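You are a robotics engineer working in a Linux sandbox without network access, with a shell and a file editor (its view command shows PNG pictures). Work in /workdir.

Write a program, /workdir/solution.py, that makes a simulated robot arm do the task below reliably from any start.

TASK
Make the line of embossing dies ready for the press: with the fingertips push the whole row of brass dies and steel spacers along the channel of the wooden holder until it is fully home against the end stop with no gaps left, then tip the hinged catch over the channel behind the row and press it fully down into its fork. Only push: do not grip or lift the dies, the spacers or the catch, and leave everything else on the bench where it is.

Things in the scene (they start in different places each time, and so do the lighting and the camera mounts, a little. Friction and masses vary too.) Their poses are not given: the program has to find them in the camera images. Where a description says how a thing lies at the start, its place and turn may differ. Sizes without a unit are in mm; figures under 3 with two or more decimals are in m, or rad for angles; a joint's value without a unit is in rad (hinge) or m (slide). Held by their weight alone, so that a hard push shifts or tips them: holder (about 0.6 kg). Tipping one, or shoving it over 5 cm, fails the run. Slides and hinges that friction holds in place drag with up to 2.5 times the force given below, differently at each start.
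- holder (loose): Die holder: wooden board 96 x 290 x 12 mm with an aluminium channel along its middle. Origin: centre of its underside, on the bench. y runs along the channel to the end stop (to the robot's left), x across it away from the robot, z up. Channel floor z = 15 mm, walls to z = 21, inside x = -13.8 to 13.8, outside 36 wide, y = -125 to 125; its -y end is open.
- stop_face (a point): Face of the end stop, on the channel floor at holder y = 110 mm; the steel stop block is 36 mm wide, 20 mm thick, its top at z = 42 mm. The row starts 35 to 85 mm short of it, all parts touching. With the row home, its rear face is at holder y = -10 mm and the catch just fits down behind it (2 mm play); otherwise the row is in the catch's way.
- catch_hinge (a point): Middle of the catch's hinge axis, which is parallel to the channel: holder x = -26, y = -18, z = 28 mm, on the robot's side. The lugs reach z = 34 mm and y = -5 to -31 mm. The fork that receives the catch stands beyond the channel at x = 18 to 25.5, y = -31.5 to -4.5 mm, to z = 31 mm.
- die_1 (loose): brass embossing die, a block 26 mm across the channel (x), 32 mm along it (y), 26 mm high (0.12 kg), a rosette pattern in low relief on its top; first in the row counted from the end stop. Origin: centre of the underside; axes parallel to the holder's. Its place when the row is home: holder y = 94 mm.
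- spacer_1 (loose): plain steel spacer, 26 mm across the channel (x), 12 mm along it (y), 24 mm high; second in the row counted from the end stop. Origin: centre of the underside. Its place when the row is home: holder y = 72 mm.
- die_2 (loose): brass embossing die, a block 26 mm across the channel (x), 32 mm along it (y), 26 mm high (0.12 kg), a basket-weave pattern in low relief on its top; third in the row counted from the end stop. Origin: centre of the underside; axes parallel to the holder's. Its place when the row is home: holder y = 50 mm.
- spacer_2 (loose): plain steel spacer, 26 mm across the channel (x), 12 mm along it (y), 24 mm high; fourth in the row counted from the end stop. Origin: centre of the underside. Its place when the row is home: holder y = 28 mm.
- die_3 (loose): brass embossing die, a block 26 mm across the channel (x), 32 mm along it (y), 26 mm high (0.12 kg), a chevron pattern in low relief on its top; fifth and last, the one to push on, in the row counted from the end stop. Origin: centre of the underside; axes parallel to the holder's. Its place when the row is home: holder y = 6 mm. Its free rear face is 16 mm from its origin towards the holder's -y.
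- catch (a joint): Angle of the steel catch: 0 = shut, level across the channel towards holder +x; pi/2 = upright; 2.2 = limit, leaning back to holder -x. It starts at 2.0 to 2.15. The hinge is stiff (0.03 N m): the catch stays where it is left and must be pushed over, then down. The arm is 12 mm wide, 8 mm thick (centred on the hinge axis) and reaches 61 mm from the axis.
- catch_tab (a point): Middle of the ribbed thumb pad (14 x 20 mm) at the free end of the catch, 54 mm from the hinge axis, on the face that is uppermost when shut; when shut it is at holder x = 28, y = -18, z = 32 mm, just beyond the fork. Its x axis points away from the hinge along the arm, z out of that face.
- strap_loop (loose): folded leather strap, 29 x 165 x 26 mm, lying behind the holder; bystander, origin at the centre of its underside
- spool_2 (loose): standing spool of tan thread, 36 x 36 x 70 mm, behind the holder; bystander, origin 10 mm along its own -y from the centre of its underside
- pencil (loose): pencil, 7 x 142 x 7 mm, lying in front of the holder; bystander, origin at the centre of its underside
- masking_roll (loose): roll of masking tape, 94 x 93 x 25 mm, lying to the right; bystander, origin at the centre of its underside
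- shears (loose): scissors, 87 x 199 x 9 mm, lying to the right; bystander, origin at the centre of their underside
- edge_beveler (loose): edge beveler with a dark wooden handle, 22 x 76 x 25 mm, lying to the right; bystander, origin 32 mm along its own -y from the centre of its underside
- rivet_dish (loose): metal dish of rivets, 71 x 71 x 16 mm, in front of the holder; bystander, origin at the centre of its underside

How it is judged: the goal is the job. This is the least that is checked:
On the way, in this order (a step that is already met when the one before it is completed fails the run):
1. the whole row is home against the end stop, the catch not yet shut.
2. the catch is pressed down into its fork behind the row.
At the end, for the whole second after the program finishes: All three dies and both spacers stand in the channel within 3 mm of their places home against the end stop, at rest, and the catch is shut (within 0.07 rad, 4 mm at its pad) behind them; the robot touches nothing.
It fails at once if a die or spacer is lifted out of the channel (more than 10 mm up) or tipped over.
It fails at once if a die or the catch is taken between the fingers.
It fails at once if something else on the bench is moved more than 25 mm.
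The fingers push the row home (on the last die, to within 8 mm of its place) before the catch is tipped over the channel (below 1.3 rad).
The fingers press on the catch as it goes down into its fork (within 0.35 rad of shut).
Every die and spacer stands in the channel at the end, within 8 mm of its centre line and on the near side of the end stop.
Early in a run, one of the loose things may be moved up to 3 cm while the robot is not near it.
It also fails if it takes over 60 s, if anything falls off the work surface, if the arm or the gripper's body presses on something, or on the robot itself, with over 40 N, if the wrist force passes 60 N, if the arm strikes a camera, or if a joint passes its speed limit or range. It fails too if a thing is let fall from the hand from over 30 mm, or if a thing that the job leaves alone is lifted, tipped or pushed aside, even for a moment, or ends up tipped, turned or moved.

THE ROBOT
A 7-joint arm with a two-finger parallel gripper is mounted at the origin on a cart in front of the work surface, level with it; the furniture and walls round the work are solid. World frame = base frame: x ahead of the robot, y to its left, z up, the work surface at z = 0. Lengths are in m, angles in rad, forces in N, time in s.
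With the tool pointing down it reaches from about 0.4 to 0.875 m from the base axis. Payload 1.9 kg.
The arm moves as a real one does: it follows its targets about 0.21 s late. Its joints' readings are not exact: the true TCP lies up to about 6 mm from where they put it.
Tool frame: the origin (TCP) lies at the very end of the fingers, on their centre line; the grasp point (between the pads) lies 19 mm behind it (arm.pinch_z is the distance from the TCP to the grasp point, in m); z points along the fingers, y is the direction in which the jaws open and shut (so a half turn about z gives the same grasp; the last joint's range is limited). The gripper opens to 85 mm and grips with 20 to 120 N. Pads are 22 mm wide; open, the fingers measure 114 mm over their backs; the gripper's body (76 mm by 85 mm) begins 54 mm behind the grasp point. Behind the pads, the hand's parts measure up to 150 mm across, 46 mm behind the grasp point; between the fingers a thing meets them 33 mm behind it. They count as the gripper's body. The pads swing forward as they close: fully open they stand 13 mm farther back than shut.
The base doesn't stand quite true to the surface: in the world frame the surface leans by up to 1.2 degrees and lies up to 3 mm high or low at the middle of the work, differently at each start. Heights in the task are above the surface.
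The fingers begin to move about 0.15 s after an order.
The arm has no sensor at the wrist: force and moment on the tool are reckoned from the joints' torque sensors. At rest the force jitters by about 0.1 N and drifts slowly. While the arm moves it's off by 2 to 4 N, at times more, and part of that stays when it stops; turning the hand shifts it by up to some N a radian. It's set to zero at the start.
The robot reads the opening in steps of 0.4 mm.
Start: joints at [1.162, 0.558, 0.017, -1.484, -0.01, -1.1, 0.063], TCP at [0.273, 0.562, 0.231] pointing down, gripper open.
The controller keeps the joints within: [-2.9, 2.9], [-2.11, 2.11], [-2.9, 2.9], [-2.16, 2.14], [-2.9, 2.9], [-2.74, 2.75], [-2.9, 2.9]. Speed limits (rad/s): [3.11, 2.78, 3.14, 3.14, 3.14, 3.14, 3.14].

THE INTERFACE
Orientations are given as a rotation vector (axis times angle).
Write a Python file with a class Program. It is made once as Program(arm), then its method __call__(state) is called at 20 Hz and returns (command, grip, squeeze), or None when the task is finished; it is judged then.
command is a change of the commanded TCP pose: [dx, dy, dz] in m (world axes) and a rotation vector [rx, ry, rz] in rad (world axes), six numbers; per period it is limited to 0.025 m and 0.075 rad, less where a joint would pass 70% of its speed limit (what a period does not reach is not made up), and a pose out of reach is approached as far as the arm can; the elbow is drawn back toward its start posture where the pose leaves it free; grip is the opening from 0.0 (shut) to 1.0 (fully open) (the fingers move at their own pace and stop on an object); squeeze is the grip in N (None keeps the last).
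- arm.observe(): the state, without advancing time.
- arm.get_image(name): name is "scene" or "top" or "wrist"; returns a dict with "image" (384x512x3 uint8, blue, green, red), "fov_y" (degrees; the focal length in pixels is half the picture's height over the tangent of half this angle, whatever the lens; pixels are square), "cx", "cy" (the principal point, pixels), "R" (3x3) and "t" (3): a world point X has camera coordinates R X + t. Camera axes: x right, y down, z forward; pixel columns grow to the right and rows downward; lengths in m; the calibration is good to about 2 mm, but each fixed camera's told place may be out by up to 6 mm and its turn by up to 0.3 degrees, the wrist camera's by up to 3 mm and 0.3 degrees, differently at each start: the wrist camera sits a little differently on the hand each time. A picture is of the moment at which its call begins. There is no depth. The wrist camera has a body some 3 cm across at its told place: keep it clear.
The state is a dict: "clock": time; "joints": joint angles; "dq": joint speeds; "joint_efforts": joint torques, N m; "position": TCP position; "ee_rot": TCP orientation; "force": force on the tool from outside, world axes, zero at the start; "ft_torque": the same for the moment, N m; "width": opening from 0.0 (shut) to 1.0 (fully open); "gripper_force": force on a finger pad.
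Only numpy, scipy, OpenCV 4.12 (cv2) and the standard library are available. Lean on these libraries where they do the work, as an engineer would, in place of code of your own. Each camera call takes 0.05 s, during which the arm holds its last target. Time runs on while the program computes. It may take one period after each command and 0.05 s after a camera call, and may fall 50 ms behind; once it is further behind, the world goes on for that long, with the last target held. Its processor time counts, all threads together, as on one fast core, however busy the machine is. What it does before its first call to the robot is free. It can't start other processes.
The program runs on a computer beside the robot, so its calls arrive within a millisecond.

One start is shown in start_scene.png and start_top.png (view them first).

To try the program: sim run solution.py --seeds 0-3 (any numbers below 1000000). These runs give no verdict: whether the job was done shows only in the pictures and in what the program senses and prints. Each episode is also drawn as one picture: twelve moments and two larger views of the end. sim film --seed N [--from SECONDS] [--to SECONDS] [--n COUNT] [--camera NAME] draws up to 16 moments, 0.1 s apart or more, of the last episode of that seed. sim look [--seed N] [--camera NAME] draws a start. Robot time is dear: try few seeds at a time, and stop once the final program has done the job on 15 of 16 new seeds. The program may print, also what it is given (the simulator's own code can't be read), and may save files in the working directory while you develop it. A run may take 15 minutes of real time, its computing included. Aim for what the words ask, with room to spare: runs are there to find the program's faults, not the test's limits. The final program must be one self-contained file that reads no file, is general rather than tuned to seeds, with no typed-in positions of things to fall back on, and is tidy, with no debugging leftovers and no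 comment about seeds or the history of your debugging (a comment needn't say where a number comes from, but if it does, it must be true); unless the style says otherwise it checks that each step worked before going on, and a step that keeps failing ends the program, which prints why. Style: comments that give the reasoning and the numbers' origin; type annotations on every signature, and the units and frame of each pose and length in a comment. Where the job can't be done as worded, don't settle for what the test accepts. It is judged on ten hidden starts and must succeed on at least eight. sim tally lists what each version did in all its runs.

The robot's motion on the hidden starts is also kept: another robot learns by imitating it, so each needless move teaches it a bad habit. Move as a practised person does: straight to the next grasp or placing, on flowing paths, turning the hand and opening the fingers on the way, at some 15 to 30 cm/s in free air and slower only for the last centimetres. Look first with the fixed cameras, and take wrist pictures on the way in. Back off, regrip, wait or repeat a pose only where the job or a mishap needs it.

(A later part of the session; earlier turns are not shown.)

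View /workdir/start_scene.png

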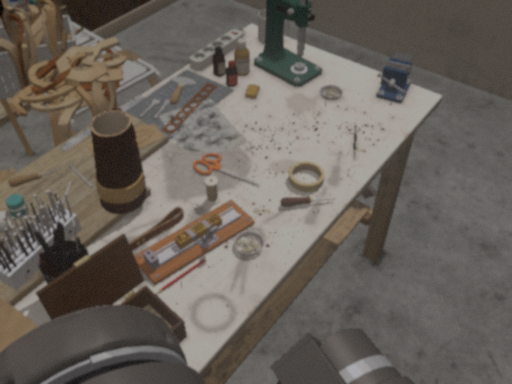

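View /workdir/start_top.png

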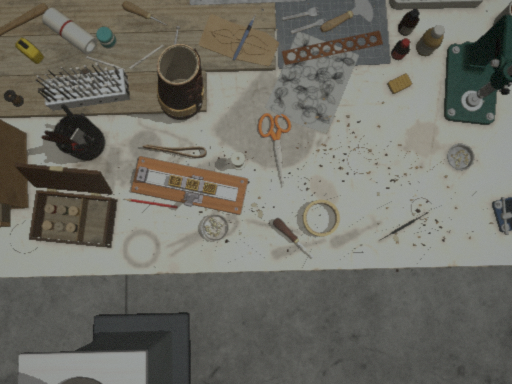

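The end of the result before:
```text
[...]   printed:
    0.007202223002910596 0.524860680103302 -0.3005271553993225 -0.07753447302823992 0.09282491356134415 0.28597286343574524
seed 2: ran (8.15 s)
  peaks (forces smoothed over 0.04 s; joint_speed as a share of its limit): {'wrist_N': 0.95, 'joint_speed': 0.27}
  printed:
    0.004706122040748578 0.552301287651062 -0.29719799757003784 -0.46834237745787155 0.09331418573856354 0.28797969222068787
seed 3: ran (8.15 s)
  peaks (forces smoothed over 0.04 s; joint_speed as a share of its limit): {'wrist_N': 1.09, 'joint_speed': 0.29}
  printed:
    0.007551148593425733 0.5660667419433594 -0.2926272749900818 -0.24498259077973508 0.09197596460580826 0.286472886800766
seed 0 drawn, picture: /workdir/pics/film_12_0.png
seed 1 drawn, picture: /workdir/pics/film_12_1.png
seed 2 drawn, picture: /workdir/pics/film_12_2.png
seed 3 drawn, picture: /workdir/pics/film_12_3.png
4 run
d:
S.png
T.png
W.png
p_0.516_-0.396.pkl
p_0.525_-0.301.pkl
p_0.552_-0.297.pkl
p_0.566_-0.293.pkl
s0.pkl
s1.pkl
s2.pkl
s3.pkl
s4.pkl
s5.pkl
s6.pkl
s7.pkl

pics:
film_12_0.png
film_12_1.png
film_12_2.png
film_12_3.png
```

```bash
cd /workdir; cat > v4.py <<'E'
import pickle,numpy as np,cv2,glob
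from scipy.spatial.transform import Rotation as Ro
np.set_printoptions(precision=1,suppress=True,linewidth=150)
fs=sorted(glob.glob('d/p_*'))
log,ims,h=pickle.load(open(fs[0],'rb'))
W=[i['image'] for n,s,i in ims if n=='wrist'];print(len(W),[round(s['clock'],2) for n,s,i in ims])
W=W[1:13]
cv2.imwrite('d/W.png',np.vstack([np.hstack(W[i:i+3]) for i in (0,3,6,9)]))
cv2.imwrite('d/T.png',np.vstack([np.hstack([cv2.resize([i['image'] for n,s,i in pickle.load(open(f,'rb'))[1] if n=='wrist'][-1],None,fx=1.6,fy=1.6,interpolation=cv2.INTER_CUBIC) for f in ff]) for ff in (fs[:2],fs[2:])]))
for st,p,r,t in log[::3]: print(round(st['clock'],2),round(t,2),p*1e3,(st['position']-p)*1e3,st['force'],round(st['width'],3),np.degrees((Ro.from_rotvec(st['ee_rot'])*Ro.from_rotvec(r).inv()).as_rotvec()))
print(log[-1][0])
E
python v4.py
```

View /workdir/d/W.png

View /workdir/d/T.png

View /workdir/pics/film_12_0.png

```text
17 [0.0, 0.05, 0.6, 1.15, 1.7, 2.25, 2.5, 2.75, 2.9, 3.05, 3.3, 3.55, 3.8, 4.05, 4.2, 4.35, 4.6, 4.85, 5.1, 5.35, 5.5, 5.65, 5.9, 6.15, 6.4, 6.65, 6.75, 6.8]
0.0 0.1 [273.1 559.9 230.4] [-0.4  2.1  0. ] [0. 0. 0.] 0.999 [-0.  0.  0.]
0.25 0.25 [274.3 553.5 230.4] [-1.6  8.6  0. ] [-0.1 -0.1  0. ] 0.999 [-0.  0.  0.]
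0.4 0.4 [276.3 542.8 230.4] [-4.3 17.5 -0.3] [ 0.  -0.4  0.5] 0.776 [ 0.  -0.   0.3]
0.55 0.55 [279.  528.1 230.4] [-5.4 23.5  0.4] [-1.2  0.4 -1. ] 0.514 [-0.  -0.1  0.5]
0.75 0.75 [284.  502.1 230.4] [-5.8 32.3  1.3] [-0.1  1.9 -1.3] 0.143 [ 0.1 -0.1  0.2]
0.9 0.9 [288.6 478.2 230.5] [-7.  38.4  0.7] [-0.2  1.4 -1.6] 0.0 [ 0.1 -0.1  0.2]
1.05 1.05 [293.9 450.6 230.5] [-7.8 43.9  1.2] [-0.4  0.9 -1.5] 0.0 [ 0.1 -0.1  0.2]
1.25 1.25 [302.2 408.5 230.6] [-9.4 52.1  1.3] [-0.6 -1.4  0.4] 0.0 [ 0.1 -0.1  0.2]
1.4 1.4 [309.2 373.2 230.8] [-11.1  59.7   0.9] [-0.7  3.2 -1.9] 0.0 [ 0.1 -0.1  0.3]
1.55 1.55 [316.8 335.  231. ] [-11.7  63.    1.2] [-0.9  1.  -1.5] 0.0 [ 0.1 -0.1  0.3]
1.7 1.75 [327.3 283.7 231.3] [-14.8  77.9   1.2] [-2.2 -0.1 -0.6] 0.0 [ 0.1 -0.1  0.4]
1.9 1.9 [337.2 236.5 231.6] [-14.8  76.8   1.3] [-0.3  0.3 -0.9] 0.0 [ 0.1 -0.1  0.4]
2.05 2.05 [346.9 190.9 232. ] [-15.1  77.8   1. ] [ 0.5 -0.  -1. ] 0.0 [ 0.1 -0.1  0.4]
2.2 2.2 [357.1 143.9 232.4] [-15.6  79.4   1.2] [-2.2  2.5 -1. ] 0.0 [ 0.1 -0.1  0.4]
2.4 2.4 [371.4  79.4 233.1] [-17.5  85.    1. ] [-1.   1.4 -1.9] 0.0 [ 0.1 -0.1  0.3]
2.6 2.6 [386.1  14.5 233.8] [-17.9  86.6   1. ] [-0.1 -0.8 -2.1] 0.0 [ 0.2 -0.2  0.4]
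2.75 2.8 [399.6 -43.6 234.4] [-24.7  98.5   0.3] [-1.8  0.5 -0.4] 0.0 [ 0.3 -0.1  0.6]
3.0 3.0 [ 416.7 -116.3  235.1] [-24.4  90.5  -0.3] [ 0.3 -0.2 -1.7] 0.0 [ 0.3 -0.2  0.4]
3.2 3.2 [ 432.4 -182.2  235.4] [-25.3  93.9   0.2] [-1.5  0.7 -1.2] 0.0 [ 0.2 -0.2  0.3]
3.4 3.4 [ 446.8 -244.4  235. ] [-24.7  84.2   2.1] [-2.1 -0.1 -0.2] 0.0 [-0.  -0.2 -0.3]
3.55 3.6 [ 458.5 -298.9  233.5] [-26.6  92.4   3.8] [-2.   1.6 -1.6] 0.0 [-0.1 -0.1 -0.5]
3.75 3.75 [ 466.9 -346.4  230.6] [-21.9  78.7   5.8] [-1.6  2.1 -2.8] 0.0 [-0.1 -0.  -0.6]
3.95 3.95 [ 472.8 -399.1  222.5] [-15.6  72.8  11.2] [-1.5  0.3 -0.8] 0.0 [-0.  -0.1 -0.7]
4.15 4.15 [ 473.6 -443.5  203.6] [-7.3 63.4 23.8] [-0.2  2.1 -0.5] 0.0 [ 0.2 -0.4 -0.9]
4.35 4.4 [ 470.  -474.6  162.1] [-1.7 48.8 50.8] [-1.  -1.2 -2.7] 0.0 [ 0.1 -0.4 -0.8]
4.55 4.55 [ 468.1 -482.   136.4] [-1.6 22.9 49.1] [-0.7  0.6 -0.6] 0.0 [ 0.2 -0.1 -0.7]
4.75 4.75 [ 466.7 -486.1  106.8] [ 1.2  9.2 41.7] [-0.5 -0.5 -2.2] 0.0 [ 0.2 -0.  -0.2]
4.95 4.95 [ 466.1 -487.5   84.1] [ 4.6  0.5 35.5] [-0.5  0.1 -2.3] 0.0 [-0.2 -0.4 -0. ]
5.1 5.15 [ 465.9 -487.9   68.7] [ 2.4  0.4 30.7] [-2.   0.4 -0.5] 0.0 [-0.1 -0.2  0. ]
5.3 5.3 [ 465.8 -487.9   62.2] [ 0.9  0.4 16.8] [ 0.7  1.5 -1.9] 0.0 [ 0.1 -0.1  0.1]
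5.5 5.55 [ 465.8 -487.9   60. ] [0.4 0.4 6.5] [-0.4  0.1 -1.6] 0.0 [ 0.1 -0.   0.1]
5.75 5.75 [ 465.8 -487.9   60. ] [0.3 0.2 1.7] [-0.1 -0.2 -0.7] 0.0 [ 0.1 -0.1  0. ]
5.9 5.95 [ 465.8 -487.9   60. ] [0.2 0.3 0.7] [-0.3  0.  -1. ] 0.0 [ 0.1 -0.   0. ]
6.1 6.1 [ 465.8 -487.9   60. ] [-0.2  0.6 -0.6] [-0.3  1.6 -1.9] 0.0 [0.2 0.  0. ]
6.3 6.3 [ 465.8 -487.9   60. ] [-0.5  0.9 -1.7] [ 0.2  1.  -2. ] 0.0 [0.2 0.1 0. ]
6.5 6.5 [ 465.8 -487.9   60. ] [-0.1  0.5 -0.2] [-0.6  0.5 -0.5] 0.0 [ 0.1  0.  -0. ]
6.65 6.7 [ 465.8 -487.9   60. ] [0.1 0.3 0.7] [-0.6  0.9 -0.7] 0.0 [ 0.1 -0.  -0. ]
{'clock': 6.65, 'joints': array([-0.7,  0.8, -0.1, -1.4,  0.1, -0.9, -1.9]), 'dq': array([-0., -0.,  0., -0., -0.,  0.,  0.]), 'joint_efforts': array([-15. , -85. ,   6.4,  -0.4,  -5. ,   2.3,   0.5]), 'position': array([ 0.5, -0.5,  0.1]), 'ee_rot': array([-2.7, -1.6, -0. ]), 'force': array([-0.6,  0.9, -0.7]), 'ft_torque': array([ 0.1,  0.1, -0. ]), 'gripper_force': 0.0, 'width': 0.0}
```

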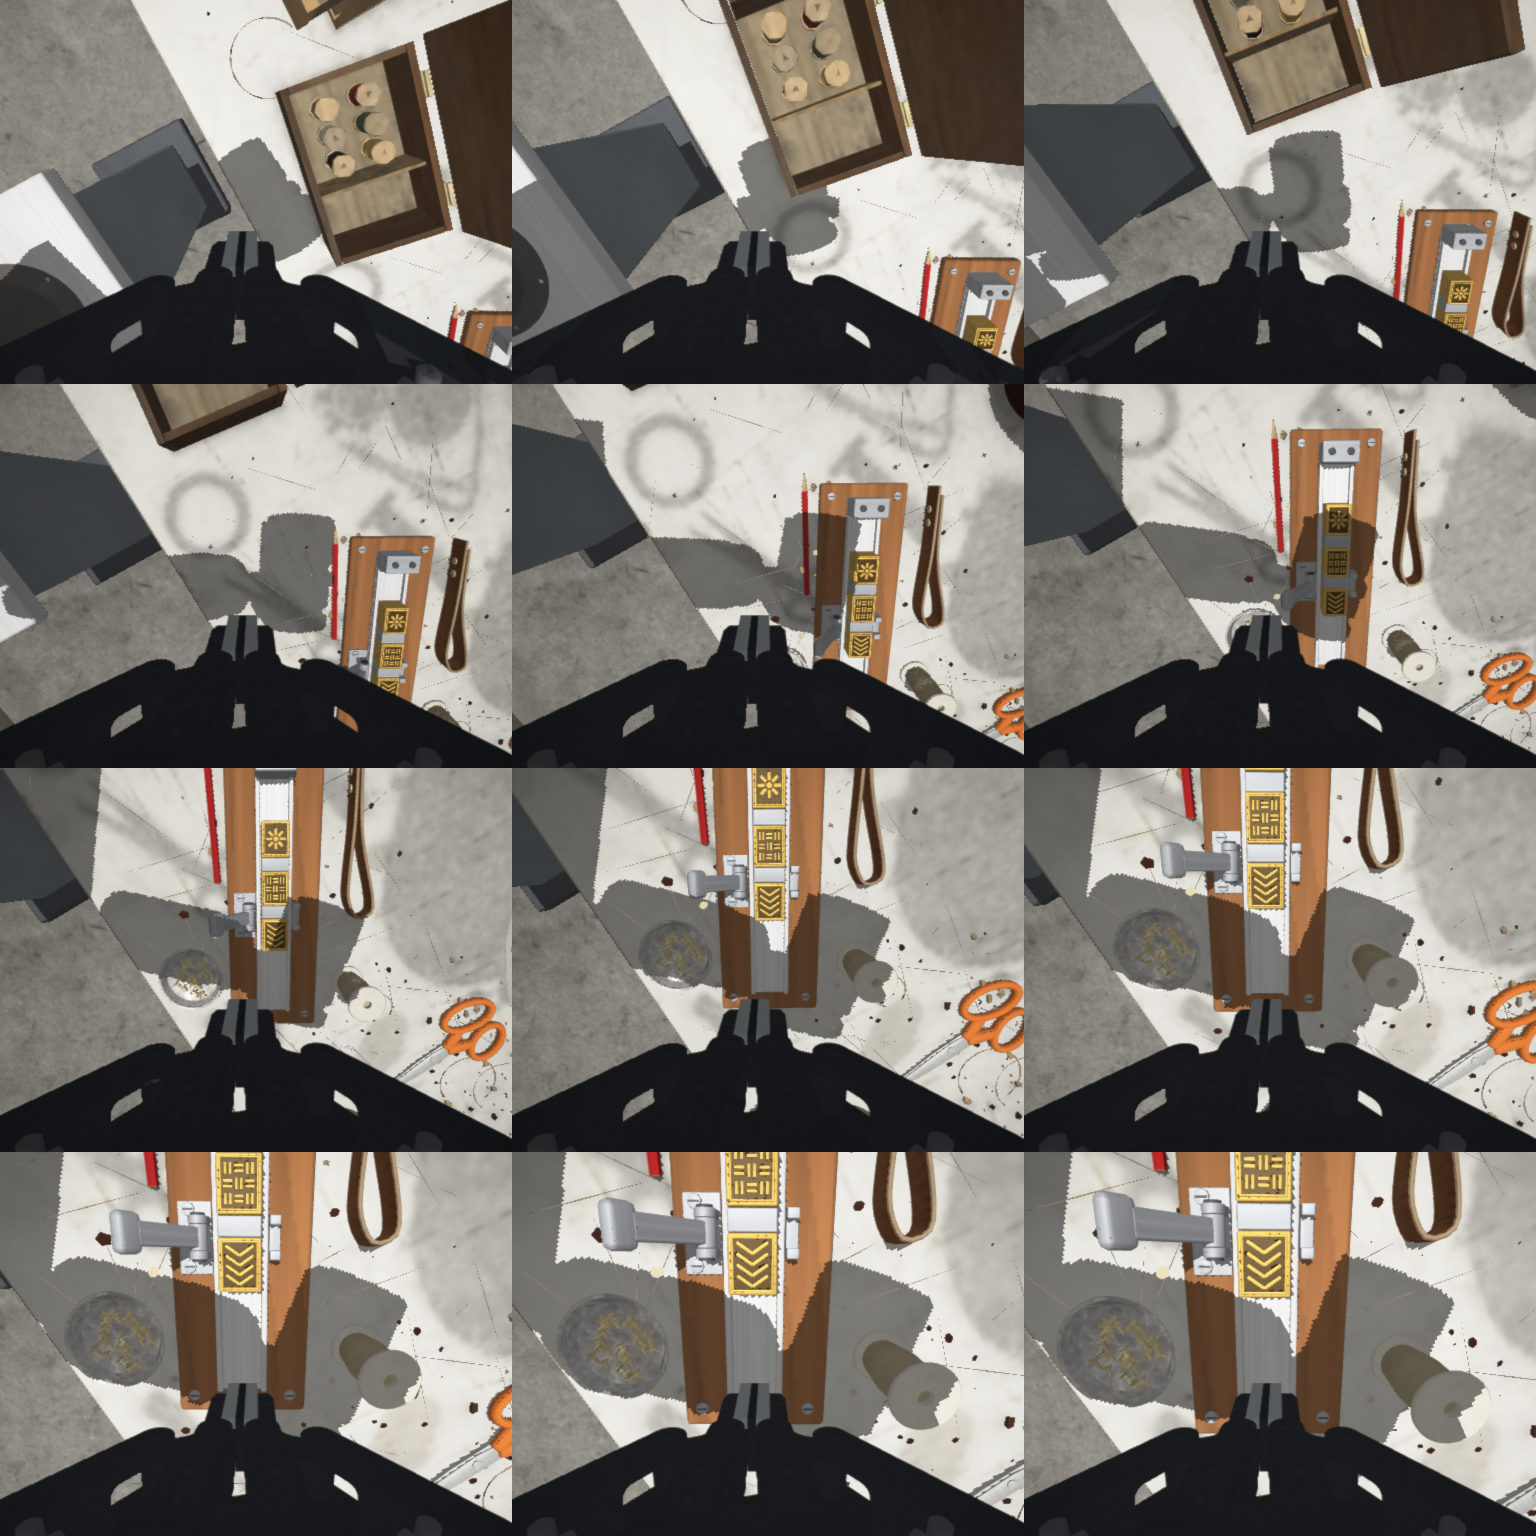

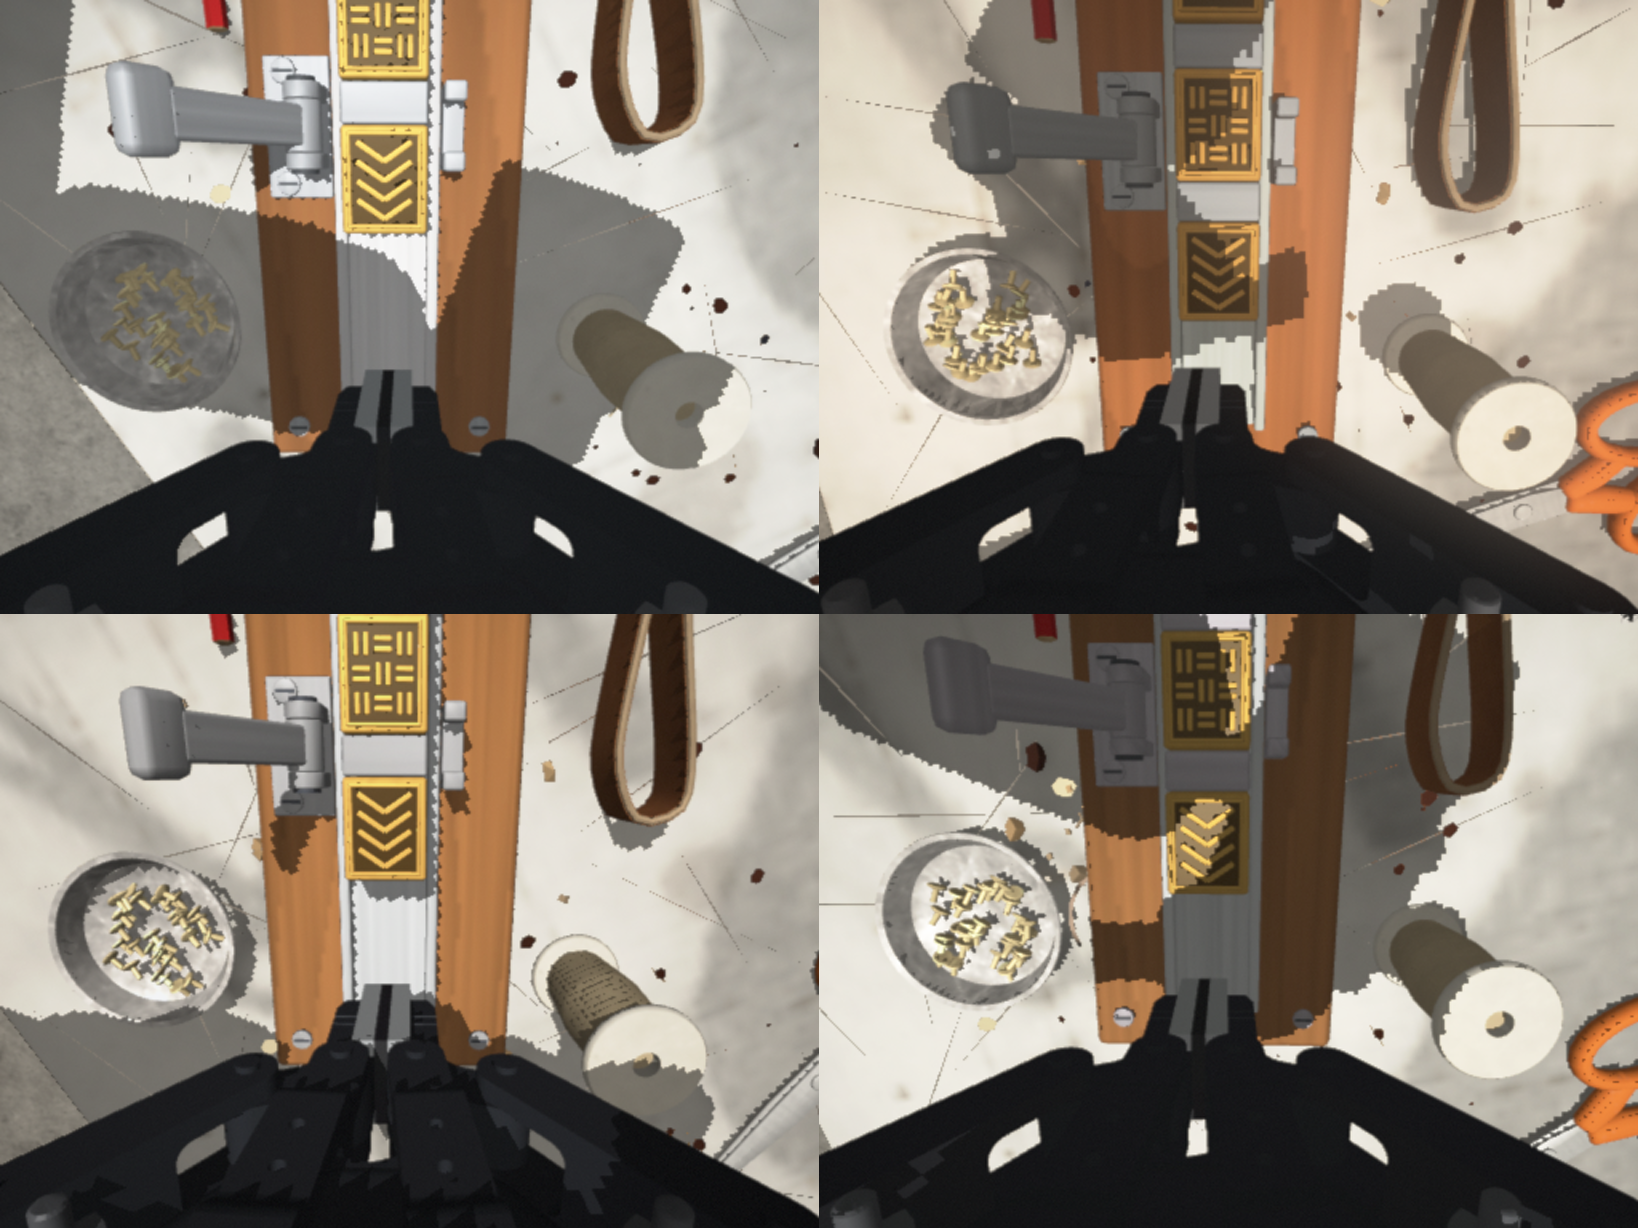

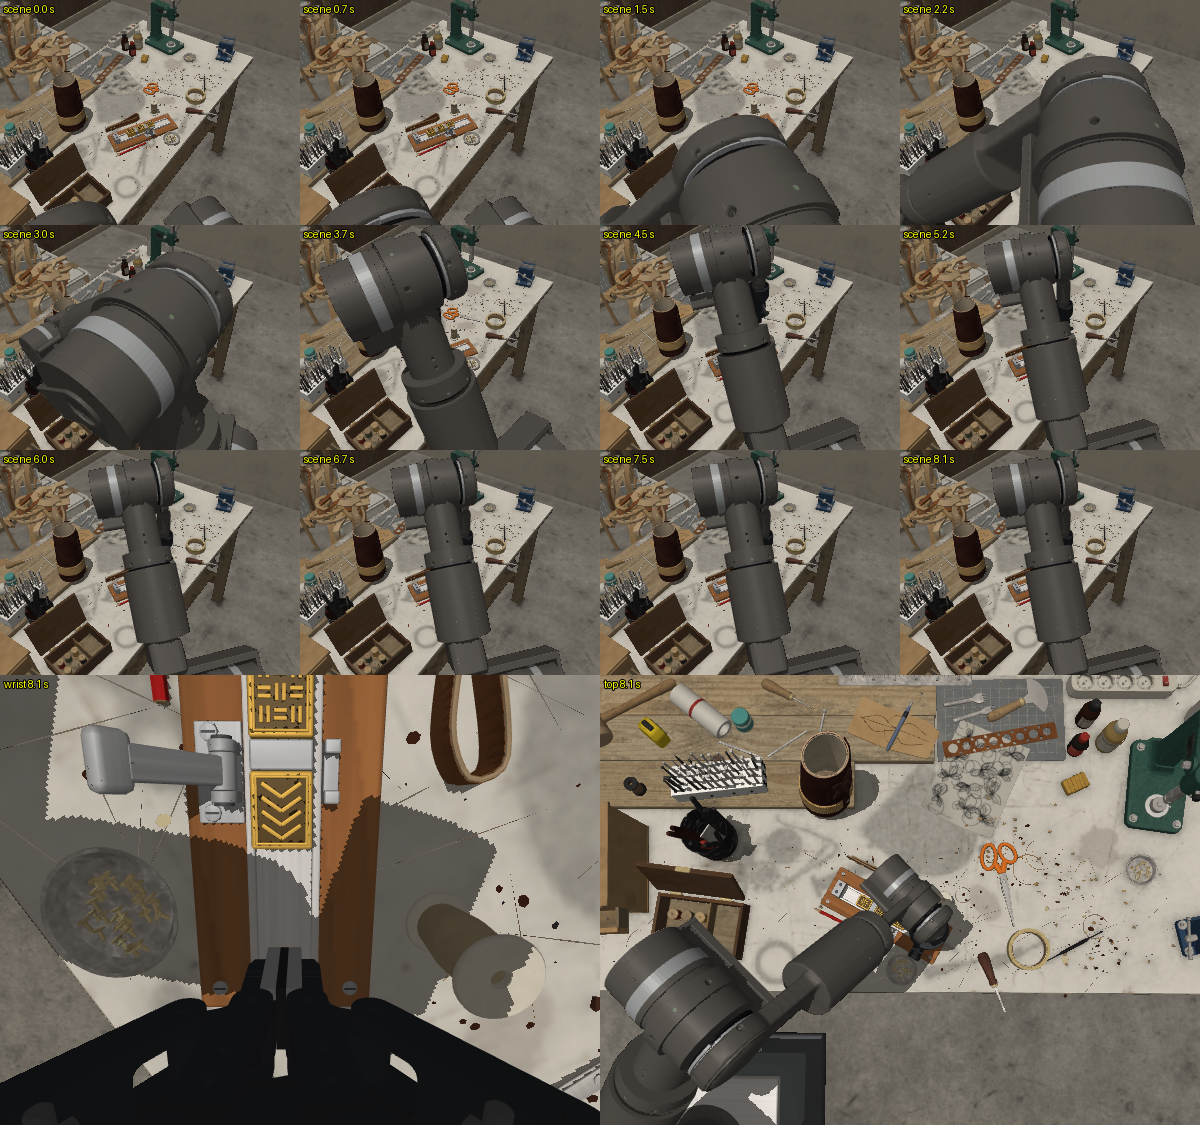

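```bash
cd /workdir; cat > fit0.py <<'E'
import pickle,numpy as np,cv2,glob
from scipy.spatial.transform import Rotation as Ro
from scipy.optimize import least_squares
from scipy.ndimage import map_coordinates
np.set_printoptions(precision=2,suppress=True,linewidth=150)
K1=0
def P(i,X,k1=0):
    f=192/np.tan(np.radians(i['fov_y'])/2);c=X@i['R'].T+i['t'];n=c[...,:2]/c[...,2:];n=n*(1+k1*(n**2).sum(-1,keepdims=True));return n*f+[i['cx'],i['cy']]
def W(p,X): return X@Ro.from_rotvec(p[3:6]).as_matrix().T+p[:3]
def edges(c):
    E=[]
    for s in (-1,1):
        for y in np.arange(-135,136,6): E.append([s*48,y,0 if s*c[0]>48 else 12,s,0,0])
        for x in np.arange(-42,43,4): E.append([x,s*145,0 if s*c[1]>145 else 12,0,s,0])
        for y in np.r_[-120:-90:4,70:105:4]: E.append([s*18,y,12 if s*c[0]>18 else 21,-s,0,0])
    E=np.array(E,float);return E[:,:3]/1e3,E[:,3:]
def meas(i,p,rng):
    c=Ro.from_rotvec(p[3:6]).inv().apply(-i['R'].T@i['t']-p[:3])*1e3
    X,N=edges(c);u=P(i,W(p,X));T=P(i,W(p,X+np.cross(N,[0,0,1e-3])))-u;n=np.c_[T[:,1],-T[:,0]];n/=np.linalg.norm(n,axis=1)[:,None]
    n*=np.sign((n*(P(i,W(p,X+N*1e-3))-u)).sum(1))[:,None]
    s=np.arange(-rng-3,rng+3.1,.5);q=u[:,None]+s[None,:,None]*n[:,None]
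    I=cv2.remap(i['image'].astype(np.float32),q.astype(np.float32),None,cv2.INTER_LINEAR,borderValue=(np.nan,)*3)
    ch=np.log((I[...,2]+8)/(I[...,0]+8));d=ch[:,2:-10]-ch[:,10:-2];d2=ch[:,4:-8]-ch[:,8:-4]
    k=np.nan_to_num(d+d2).argmax(1);r=np.arange(len(k));ok=(d[r,k]>.3)&(I[r,k+11].min(1)>40)
    L=(I[...,2]-I[...,0])[r[:,None],k[:,None]+np.arange(1,12)]
    fr=(L-L[:,-1:])/(L[:,:1]-L[:,-1:]);off=s[k+1]+(fr.sum(1)-.5)*.5
    ok&=np.isfinite(off)&(abs(off-s[k+6])<1.5)
    return X[ok],(u+off[:,None]*n)[ok],n[ok]
if __name__=='__main__':
  O=[]
  for f in sorted(glob.glob('d/p_*')):
    log,ims,h=pickle.load(open(f,'rb'));p=np.array([h[0],h[1],0,0,0,h[2]]);Ws=[i for n,s,i in ims if n=='wrist'][4:14]
    for rng in (14,6,3):
        M=[meas(i,p,rng) for i in Ws]
        res=lambda p:np.concatenate([((P(i,W(p,X),p[6] if len(p)>6 else 0)-u)*n).sum(1) for i,(X,u,n) in zip(Ws,M)])
        p=least_squares(res,p,loss='cauchy',f_scale=rng/6).x
    pk=least_squares(res,np.r_[p,0],loss='cauchy',f_scale=.5).x
    print(f,p[:3]*1e3,np.degrees(p[3:]),np.median(abs(res(p))),'k1',pk[6],pk[:3]*1e3,np.median(abs(res(pk))))
    for i,(X,u,n) in zip(Ws,M):
        r=lambda d:np.r_[((P(i,W(p+np.r_[d[:3],0,0,d[3]],X))-u)*n).sum(1),d*50]
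        d=least_squares(r,np.zeros(4),loss='cauchy',f_scale=.5).x
        print('  ',len(X),(-i['R'].T@i['t']-p[:3])*1e3,d*1e3,np.median(abs(r(d))).round(2))
    i=Ws[6]
    r=lambda d:np.r_[((P(i,W(p+np.r_[d[:3],0,0,d[3]],M[6][0]))-M[6][1])*M[6][2]).sum(1),d*50]
    d=least_squares(r,np.zeros(4),loss='cauchy',f_scale=.5).x;p=p+np.r_[d[:3],0,0,d[3]]
    x,y=np.meshgrid(np.arange(-60,60,1/7),np.arange(30,-90,-1/7))
    o=cv2.remap(i['image'],P(i,W(p,np.dstack([x,y,x*0+14])/1e3)).astype(np.float32),None,cv2.INTER_CUBIC)
    for v in range(0,840,70): o[v,::4]=(255,0,0);o[::4,v]=(255,0,0)
    O.append(o)
  cv2.imwrite('d/T.png',np.vstack([np.hstack(O[:2]),np.hstack(O[2:])]))
E
python fit0.py
```

View /workdir/d/T.png

```text
d/p_0.516_-0.396.pkl [ 510.02 -403.45    0.59] [  0.55   0.29 -28.83] 0.2530651872032521 k1 0.0038696966561099872 [ 510.   -403.49    0.37] 0.24218155706698616
   106 [-40.76 251.9  379.5 ] [  4.29  -6.34 -11.32   0.67] 0.12
   113 [-23.96 175.66 378.55] [ 1.65 -1.04 -4.8   0.76] 0.1
   131 [-10.7  105.04 374.15] [ 0.97  0.3  -3.64  0.59] 0.12
   123 [ -4.62  31.85 355.52] [-0.7  -0.99 -2.    1.54] 0.2
   98 [ -5.43  -7.39 318.77] [-0.54 -0.41 -1.39  1.6 ] 0.18
   85 [ -3.26 -24.75 276.72] [-0.33 -0.04 -0.73  1.53] 0.17
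   80 [ -5.   -28.69 241.69] [-0.12  0.07 -0.31  1.29] 0.17
   75 [ -6.43 -29.17 217.49] [-0.04  0.06 -0.03  1.41] 0.17
   67 [ -6.78 -29.24 204.88] [-0.04 -0.03  0.09  1.14] 0.17
   66 [ -6.84 -29.25 203.06] [0.02 0.13 0.1  1.37] 0.16
d/p_0.525_-0.301.pkl [ 525.99 -315.43   -3.75] [-0.05  1.42 -4.76] 0.24050517798971213 k1 -0.008712377598468225 [ 525.98 -315.38   -3.4 ] 0.23929384814966653
   90 [-54.54 228.97 383.54] [ 1.71 -3.51 -5.02 -0.12] 0.13
   101 [-36.1  158.71 382.01] [ 1.18 -0.58 -4.34  0.55] 0.09
   118 [-20.1   93.25 376.34] [ 0.54  0.73 -2.89  1.15] 0.1
   121 [ -7.89  28.55 354.51] [-0.03 -1.69 -2.54  1.23] 0.1
   99 [ -1.43  -5.33 316.45] [-0.08 -0.73 -1.67  0.9 ] 0.1
   85 [  3.75 -19.67 276.03] [-0.1  -0.13 -0.76  0.93] 0.09
   82 [  4.08 -23.74 243.81] [-0.06  0.07 -0.21  0.53] 0.11
   72 [  2.79 -24.19 220.98] [-0.06  0.04  0.14  0.88] 0.11
   66 [  2.5  -24.21 209.13] [-0.06 -0.01  0.28  0.8 ] 0.09
   65 [  2.48 -24.23 207.71] [-0.06 -0.02  0.29  0.9 ] 0.13
d/p_0.552_-0.297.pkl [ 546.16 -307.18   -2.16] [  1.84   0.83 -27.28] 0.6026191799390481 k1 0.038517444748618526 [ 545.82 -307.88   -4.06] 0.5807147468330884
   112 [-46.79 220.33 382.01] [ 4.65 -4.42 -9.5  10.51] 0.12
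   127 [-27.24 150.99 380.54] [ 3.41 -1.19 -7.46  8.92] 0.11
   144 [-12.57  85.99 374.93] [ 1.83  0.18 -4.8   7.16] 0.18
   123 [ -6.33  21.9  352.64] [-0.78 -2.35 -4.24  5.89] 0.21
   98 [ -4.72 -10.56 314.06] [-0.52 -1.2  -3.91  4.5 ] 0.17
   84 [ -1.65 -24.29 275.13] [-0.51 -0.14 -2.79  3.7 ] 0.22
   79 [ -4.31 -26.62 241.21] [-0.75 -0.47 -1.67  4.  ] 0.25
   72 [ -5.33 -27.25 219.1 ] [-0.8  -0.49 -0.94  4.04] 0.28
   68 [ -5.55 -27.39 207.49] [-0.67 -0.04 -0.29  4.45] 0.27
   65 [ -5.55 -27.44 206.01] [-0.52  0.39 -0.24  5.5 ] 0.24
d/p_0.566_-0.293.pkl [ 565.99 -293.4    -3.46] [  0.46  -0.95 -14.3 ] 0.2223542164597494 k1 -0.009209958283635146 [ 566.   -293.29   -2.97] 0.23097396048783186
   100 [-59.58 212.29 383.31] [ 2.34 -3.54 -7.17  1.13] 0.12
   112 [-38.37 142.89 381.81] [ 0.85  0.03 -3.17  0.31] 0.12
   127 [-20.76  78.32 376.2 ] [ 0.41  0.43 -2.81  0.23] 0.14
   121 [ -9.8   13.12 354.23] [-0.34 -1.14 -1.64  0.59] 0.2
   101 [ -4.23 -20.04 315.39] [-0.15 -0.31 -1.02  0.35] 0.14
   92 [  0.41 -34.67 276.8 ] [-0.04  0.07 -0.42  0.6 ] 0.1
   75 [ -1.59 -37.54 243.08] [0.   0.14 0.07 0.28] 0.1
   75 [ -2.72 -38.19 220.59] [0.05 0.19 0.33 0.39] 0.11
   73 [ -2.97 -38.31 208.82] [0.05 0.16 0.37 0.15] 0.08
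   74 [ -2.97 -38.35 207.43] [ 0.06  0.14  0.37 -0.04] 0.11
/workdir/fit0.py:26: RuntimeWarning: divide by zero encountered in divide
  fr=(L-L[:,-1:])/(L[:,:1]-L[:,-1:]);off=s[k+1]+(fr.sum(1)-.5)*.5
/workdir/fit0.py:26: RuntimeWarning: invalid value encountered in divide
  fr=(L-L[:,-1:])/(L[:,:1]-L[:,-1:]);off=s[k+1]+(fr.sum(1)-.5)*.5
numpy/_core/_methods.py:51: RuntimeWarning: invalid value encountered in reduce
  return umr_sum(a, axis, dtype, out, keepdims, initial, where)
```

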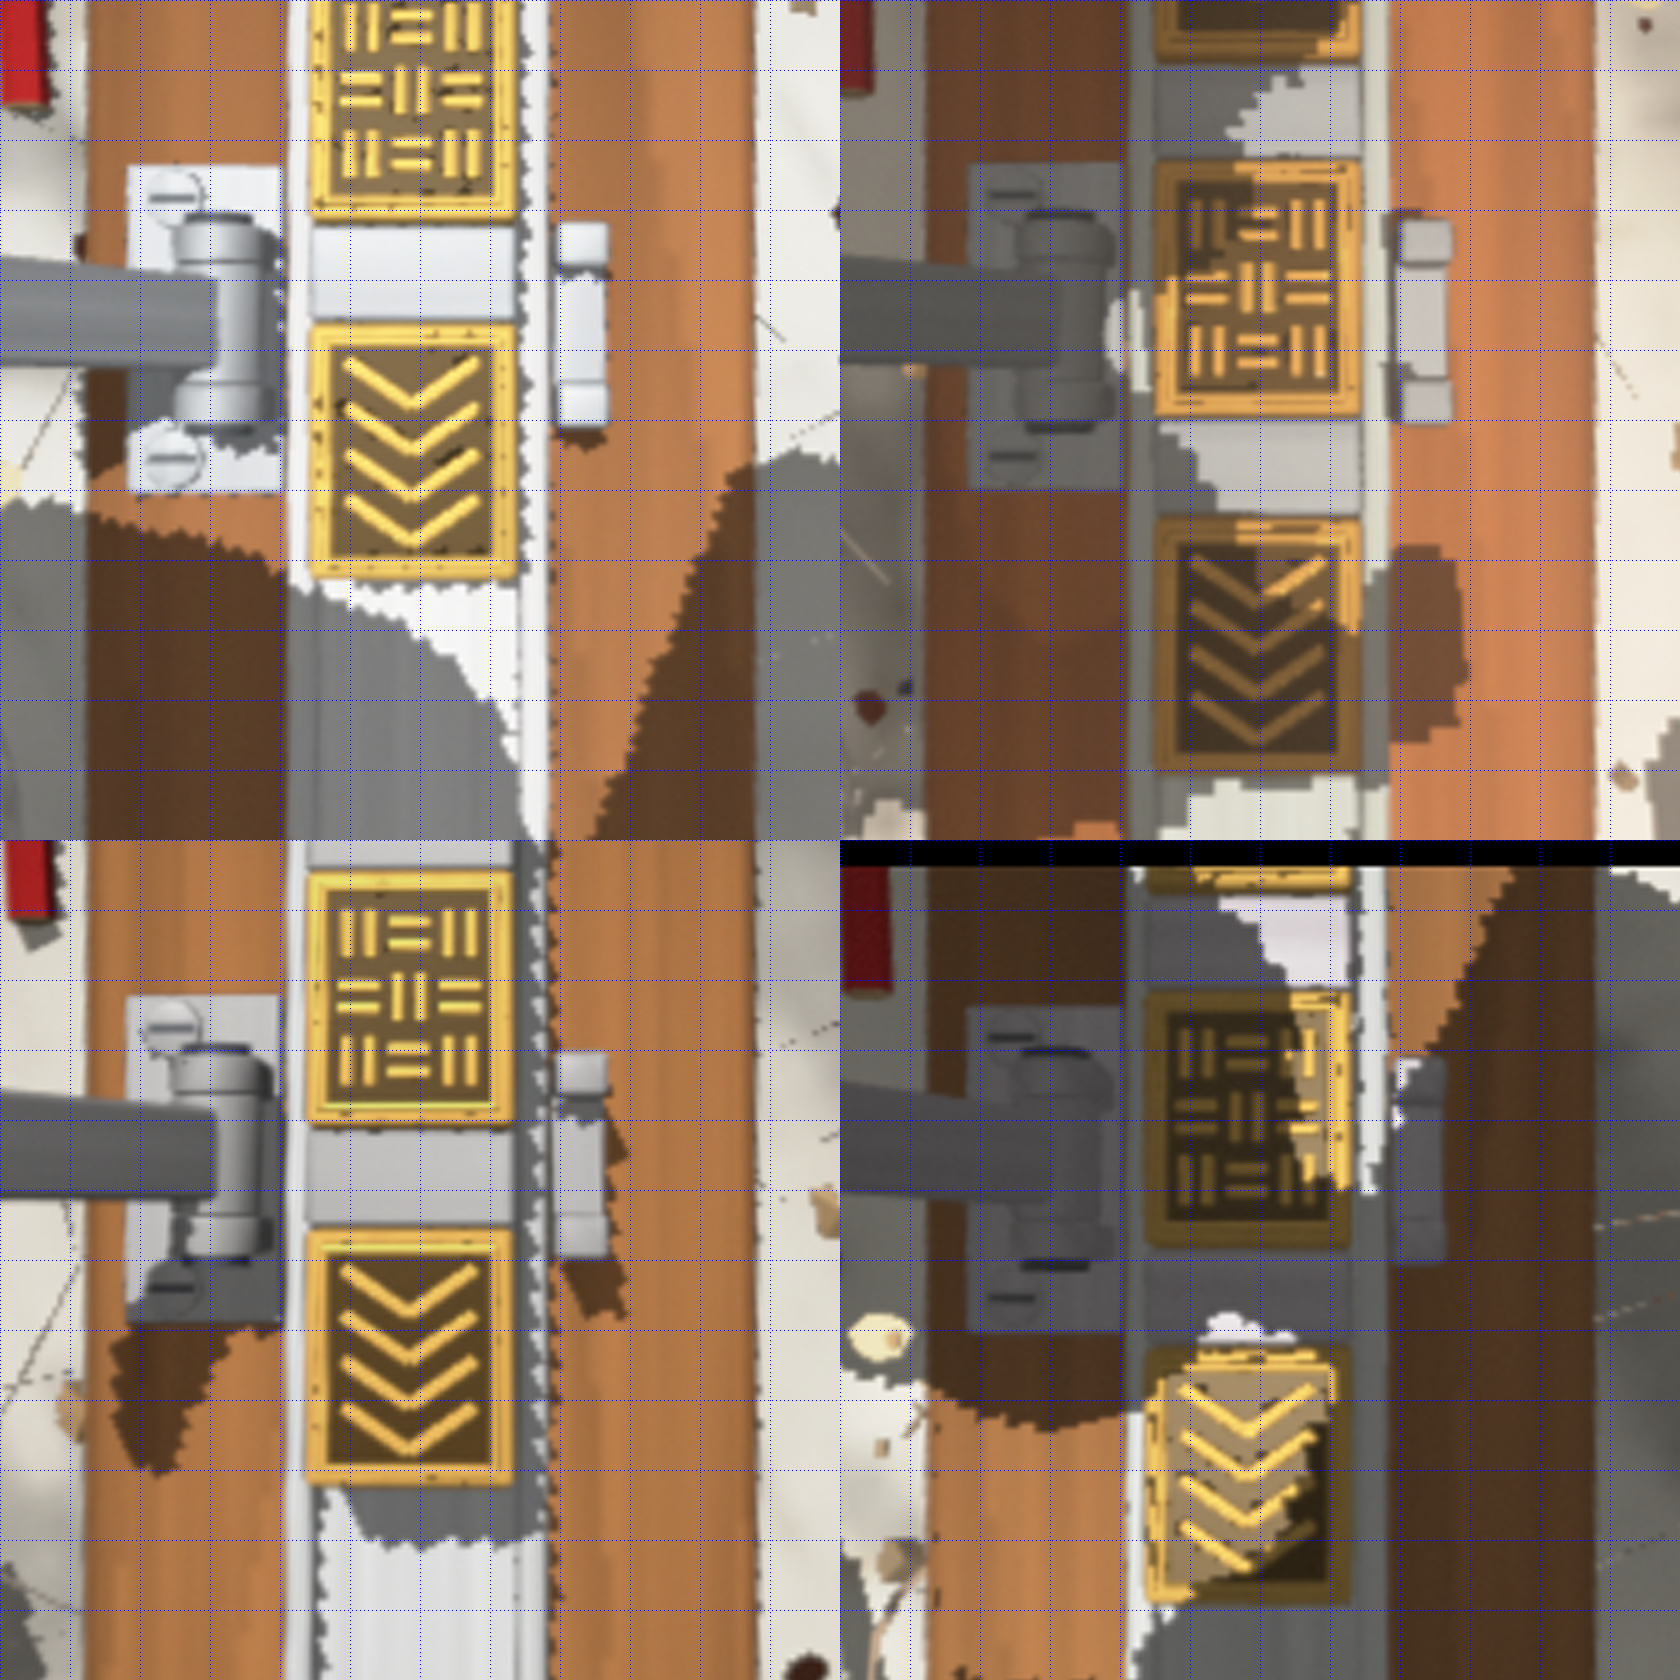

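```bash
cd /workdir; cat > fit1.py <<'E'
import fit0
from fit0 import *
np.seterr(all='ignore')
def edges(c):
    E=[]
    for s in (-1,1):
        for y in np.arange(-135,136,4): E.append([s*48,y,0 if s*c[0]>48 else 12,s,0,0])
        for x in np.arange(-42,43,3): E.append([x,s*145,0 if s*c[1]>145 else 12,0,s,0])
        for y in np.r_[-120:-90:3,70:105:3]: E.append([s*18,y,12 if s*c[0]>18 else 21,-s,0,0])
        for x in np.arange(-39,-21,1.5): E.append([x,-18+s*23,12 if s*(c[1]+18)>23 else 14,0,-s,0])
    for y in np.r_[-39:-31:2,-2:4:2]: E.append([-42,y,14,1,0,0])
    E=np.array(E,float);return E[:,:3]/1e3,E[:,3:]
fit0.edges=edges
D=[]
for f in sorted(glob.glob('d/p_*')):
    log,ims,h=pickle.load(open(f,'rb'));p=np.array([h[0],h[1],0,0,0,h[2]]);Ws=[i for n,s,i in ims if n=='wrist'][4:14]
    for rng in (14,6,3):
        M=[meas(i,p,rng) for i in Ws]
        res=lambda p:np.concatenate([((P(i,W(p,X))-u)*n).sum(1) for i,(X,u,n) in zip(Ws,M)])
        p=least_squares(res,p,loss='cauchy',f_scale=rng/6).x
    D.append((p,Ws,M))
names='k1 f bias hw hl zb ch py+ py- px pz'.split()
def model(X,g):
    X=X*1e3;Y=X.copy()
    m=np.isclose(abs(X[:,0]),48);Y[m,0]+=np.sign(X[m,0])*g[3]
    m=np.isclose(abs(X[:,1]),145);Y[m,1]+=np.sign(X[m,1])*g[4]
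    m=X[:,2]==0;Y[m,2]+=g[5]
    m=np.isclose(abs(X[:,0]),18)&(abs(X[:,1])<130);Y[m,0]+=np.sign(X[m,0])*g[6]
    Y[np.isclose(X[:,1],5)&(X[:,0]>-40)&(X[:,0]<-20),1]+=g[7];Y[np.isclose(X[:,1],-41)&(X[:,0]>-40)&(X[:,0]<-20),1]+=g[8]
    Y[np.isclose(X[:,0],-42)&(abs(X[:,1])<100),0]+=g[9];Y[np.isclose(X[:,2],14),2]+=g[10]
    return Y/1e3
for free in ([2,3,4,5,6,7,8,9,10],[0,2,3,4,5,6,7,8,9,10],[0,1,2,3,4,5,6,7,8,9,10],[0,2,5,7,8,9,10]):
    def R(v,det=False):
        g=np.zeros(11);g[free]=v[:len(free)];v=v[len(free):].reshape(4,15);o=[]
        for (p,Ws,M),w in zip(D,v):
            for i,(X,u,n) in zip(Ws,M):
                Q=Ro.from_rotvec(w[6:9]).as_matrix();c=-i['R'].T@i['t'];c=c+w[9:12]*(c[2]-.2)+w[12:15]*(c[1]-p[1])
                j=dict(i,R=Q@i['R'],t=-Q@i['R']@c,fov_y=i['fov_y']+g[1])
                o.append(((P(j,W(w[:6],model(X,g)),g[0])-u)*n).sum(1)+g[2])
            o.append(w[6:]*60)
        return np.concatenate(o)
    v=np.r_[np.zeros(len(free)),np.concatenate([np.r_[d[0],np.zeros(9)] for d in D])]
    s=least_squares(R,v,loss='cauchy',f_scale=.3,x_scale='jac',max_nfev=40)
    print(s.cost,np.median(abs(s.fun)),{names[k]:round(float(x),3) for k,x in zip(free,s.x)})
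    for w in s.x[len(free):].reshape(4,15): print('  ',w[:3]*1e3,np.degrees(w[3:9]),w[9:]*100)
E
time python fit1.py
```

```text
100.9210335748565 0.1134963730508293 {'bias': -0.171, 'hw': -1.053, 'hl': -1.496, 'zb': 5.763, 'ch': -0.255, 'py+': -0.554, 'py-': -0.236, 'px': 1.207, 'pz': 0.648}
   [ 511.01 -402.21    5.07] [  0.49   0.54 -28.8   -0.1   -0.05  -0.03] [ 0.26 -0.09 -0.92  0.25 -0.44  0.03]
   [ 526.38 -312.97    1.02] [-0.13  0.45 -4.68 -0.18 -0.04  0.03] [-0.04  0.06 -0.71  0.03 -0.21  0.45]
   [ 552.2  -302.86    1.96] [  1.86  -1.05 -27.84  -1.4   -0.85  -1.06] [-2.98 -0.62 -0.09  1.58 -0.01  0.09]
   [ 566.09 -291.78    1.52] [  0.55  -1.16 -14.02  -0.09  -0.     0.27] [ 0.23  0.11 -0.89  0.03 -0.53  0.39]
96.66532523204482 0.11215660877463197 {'k1': -0.011, 'bias': -0.168, 'hw': -0.993, 'hl': -1.23, 'zb': 5.34, 'ch': -0.237, 'py+': -0.457, 'py-': -0.304, 'px': 1.158, 'pz': 0.579}
   [ 510.41 -401.83    5.34] [  0.61   0.62 -28.76  -0.06   0.14   0.04] [ 0.59 -0.14 -0.67  0.18 -0.38 -0.1 ]
   [ 526.26 -313.01    1.23] [ 0.01  0.46 -4.65 -0.14 -0.02  0.05] [ 0.02  0.13 -0.57 -0.02 -0.06  0.47]
   [ 547.43 -303.41    1.87] [  1.43   0.16 -27.19  -0.56   0.07  -0.14] [-0.58 -0.21  0.01  0.44 -0.11 -0.09]
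   [ 565.71 -291.68    1.84] [  0.69  -1.07 -14.01  -0.05   0.11   0.3 ] [ 0.45  0.18 -0.64 -0.02 -0.41  0.33]
96.66124846797362 0.1120842209526863 {'k1': -0.011, 'f': 0.072, 'bias': -0.168, 'hw': -0.986, 'hl': -1.224, 'zb': 5.352, 'ch': -0.235, 'py+': -0.46, 'py-': -0.308, 'px': 1.153, 'pz': 0.581}
   [ 510.42 -401.78    5.55] [  0.59   0.63 -28.76  -0.06   0.15   0.04] [ 0.59 -0.17 -0.79  0.17 -0.37 -0.13]
   [ 526.25 -312.99    1.44] [-0.03  0.47 -4.66 -0.13 -0.02  0.05] [ 0.02  0.12 -0.69 -0.02 -0.06  0.42]
   [ 547.42 -303.38    2.08] [  1.4    0.17 -27.2   -0.55   0.08  -0.14] [-0.58 -0.23 -0.11  0.44 -0.1  -0.13]
   [ 565.71 -291.65    2.05] [  0.66  -1.06 -14.01  -0.04   0.11   0.3 ] [ 0.45  0.15 -0.76 -0.02 -0.41  0.29]
131.1298150752792 0.13299628724518764 {'k1': -0.002, 'bias': -0.383, 'zb': 7.998, 'py+': 0.089, 'py-': 0.5, 'px': 1.286, 'pz': 4.057}
   [ 510.54 -402.94    1.61] [  0.36   0.46 -28.74  -0.05  -0.05   0.03] [ 0.23  0.01  0.14 -0.14 -0.02 -0.76]
   [ 526.   -313.65   -2.58] [-0.19  0.52 -4.6  -0.2   0.02  0.13] [ 0.12 -0.01  0.45 -0.45  0.17  0.02]
   [ 548.12 -303.39   -1.92] [  1.52  -0.07 -26.92  -0.86  -0.17   0.09] [-1.15 -0.55  1.02 -0.54  0.26 -0.07]
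   [ 564.93 -292.24   -2.08] [  0.48  -0.77 -12.97  -0.03   0.     1.37] [ 0.72  0.15  0.23 -2.22 -0.57 -0.04]

real	1m48.187s
user	2m28.077s
sys	0m0.461s
```

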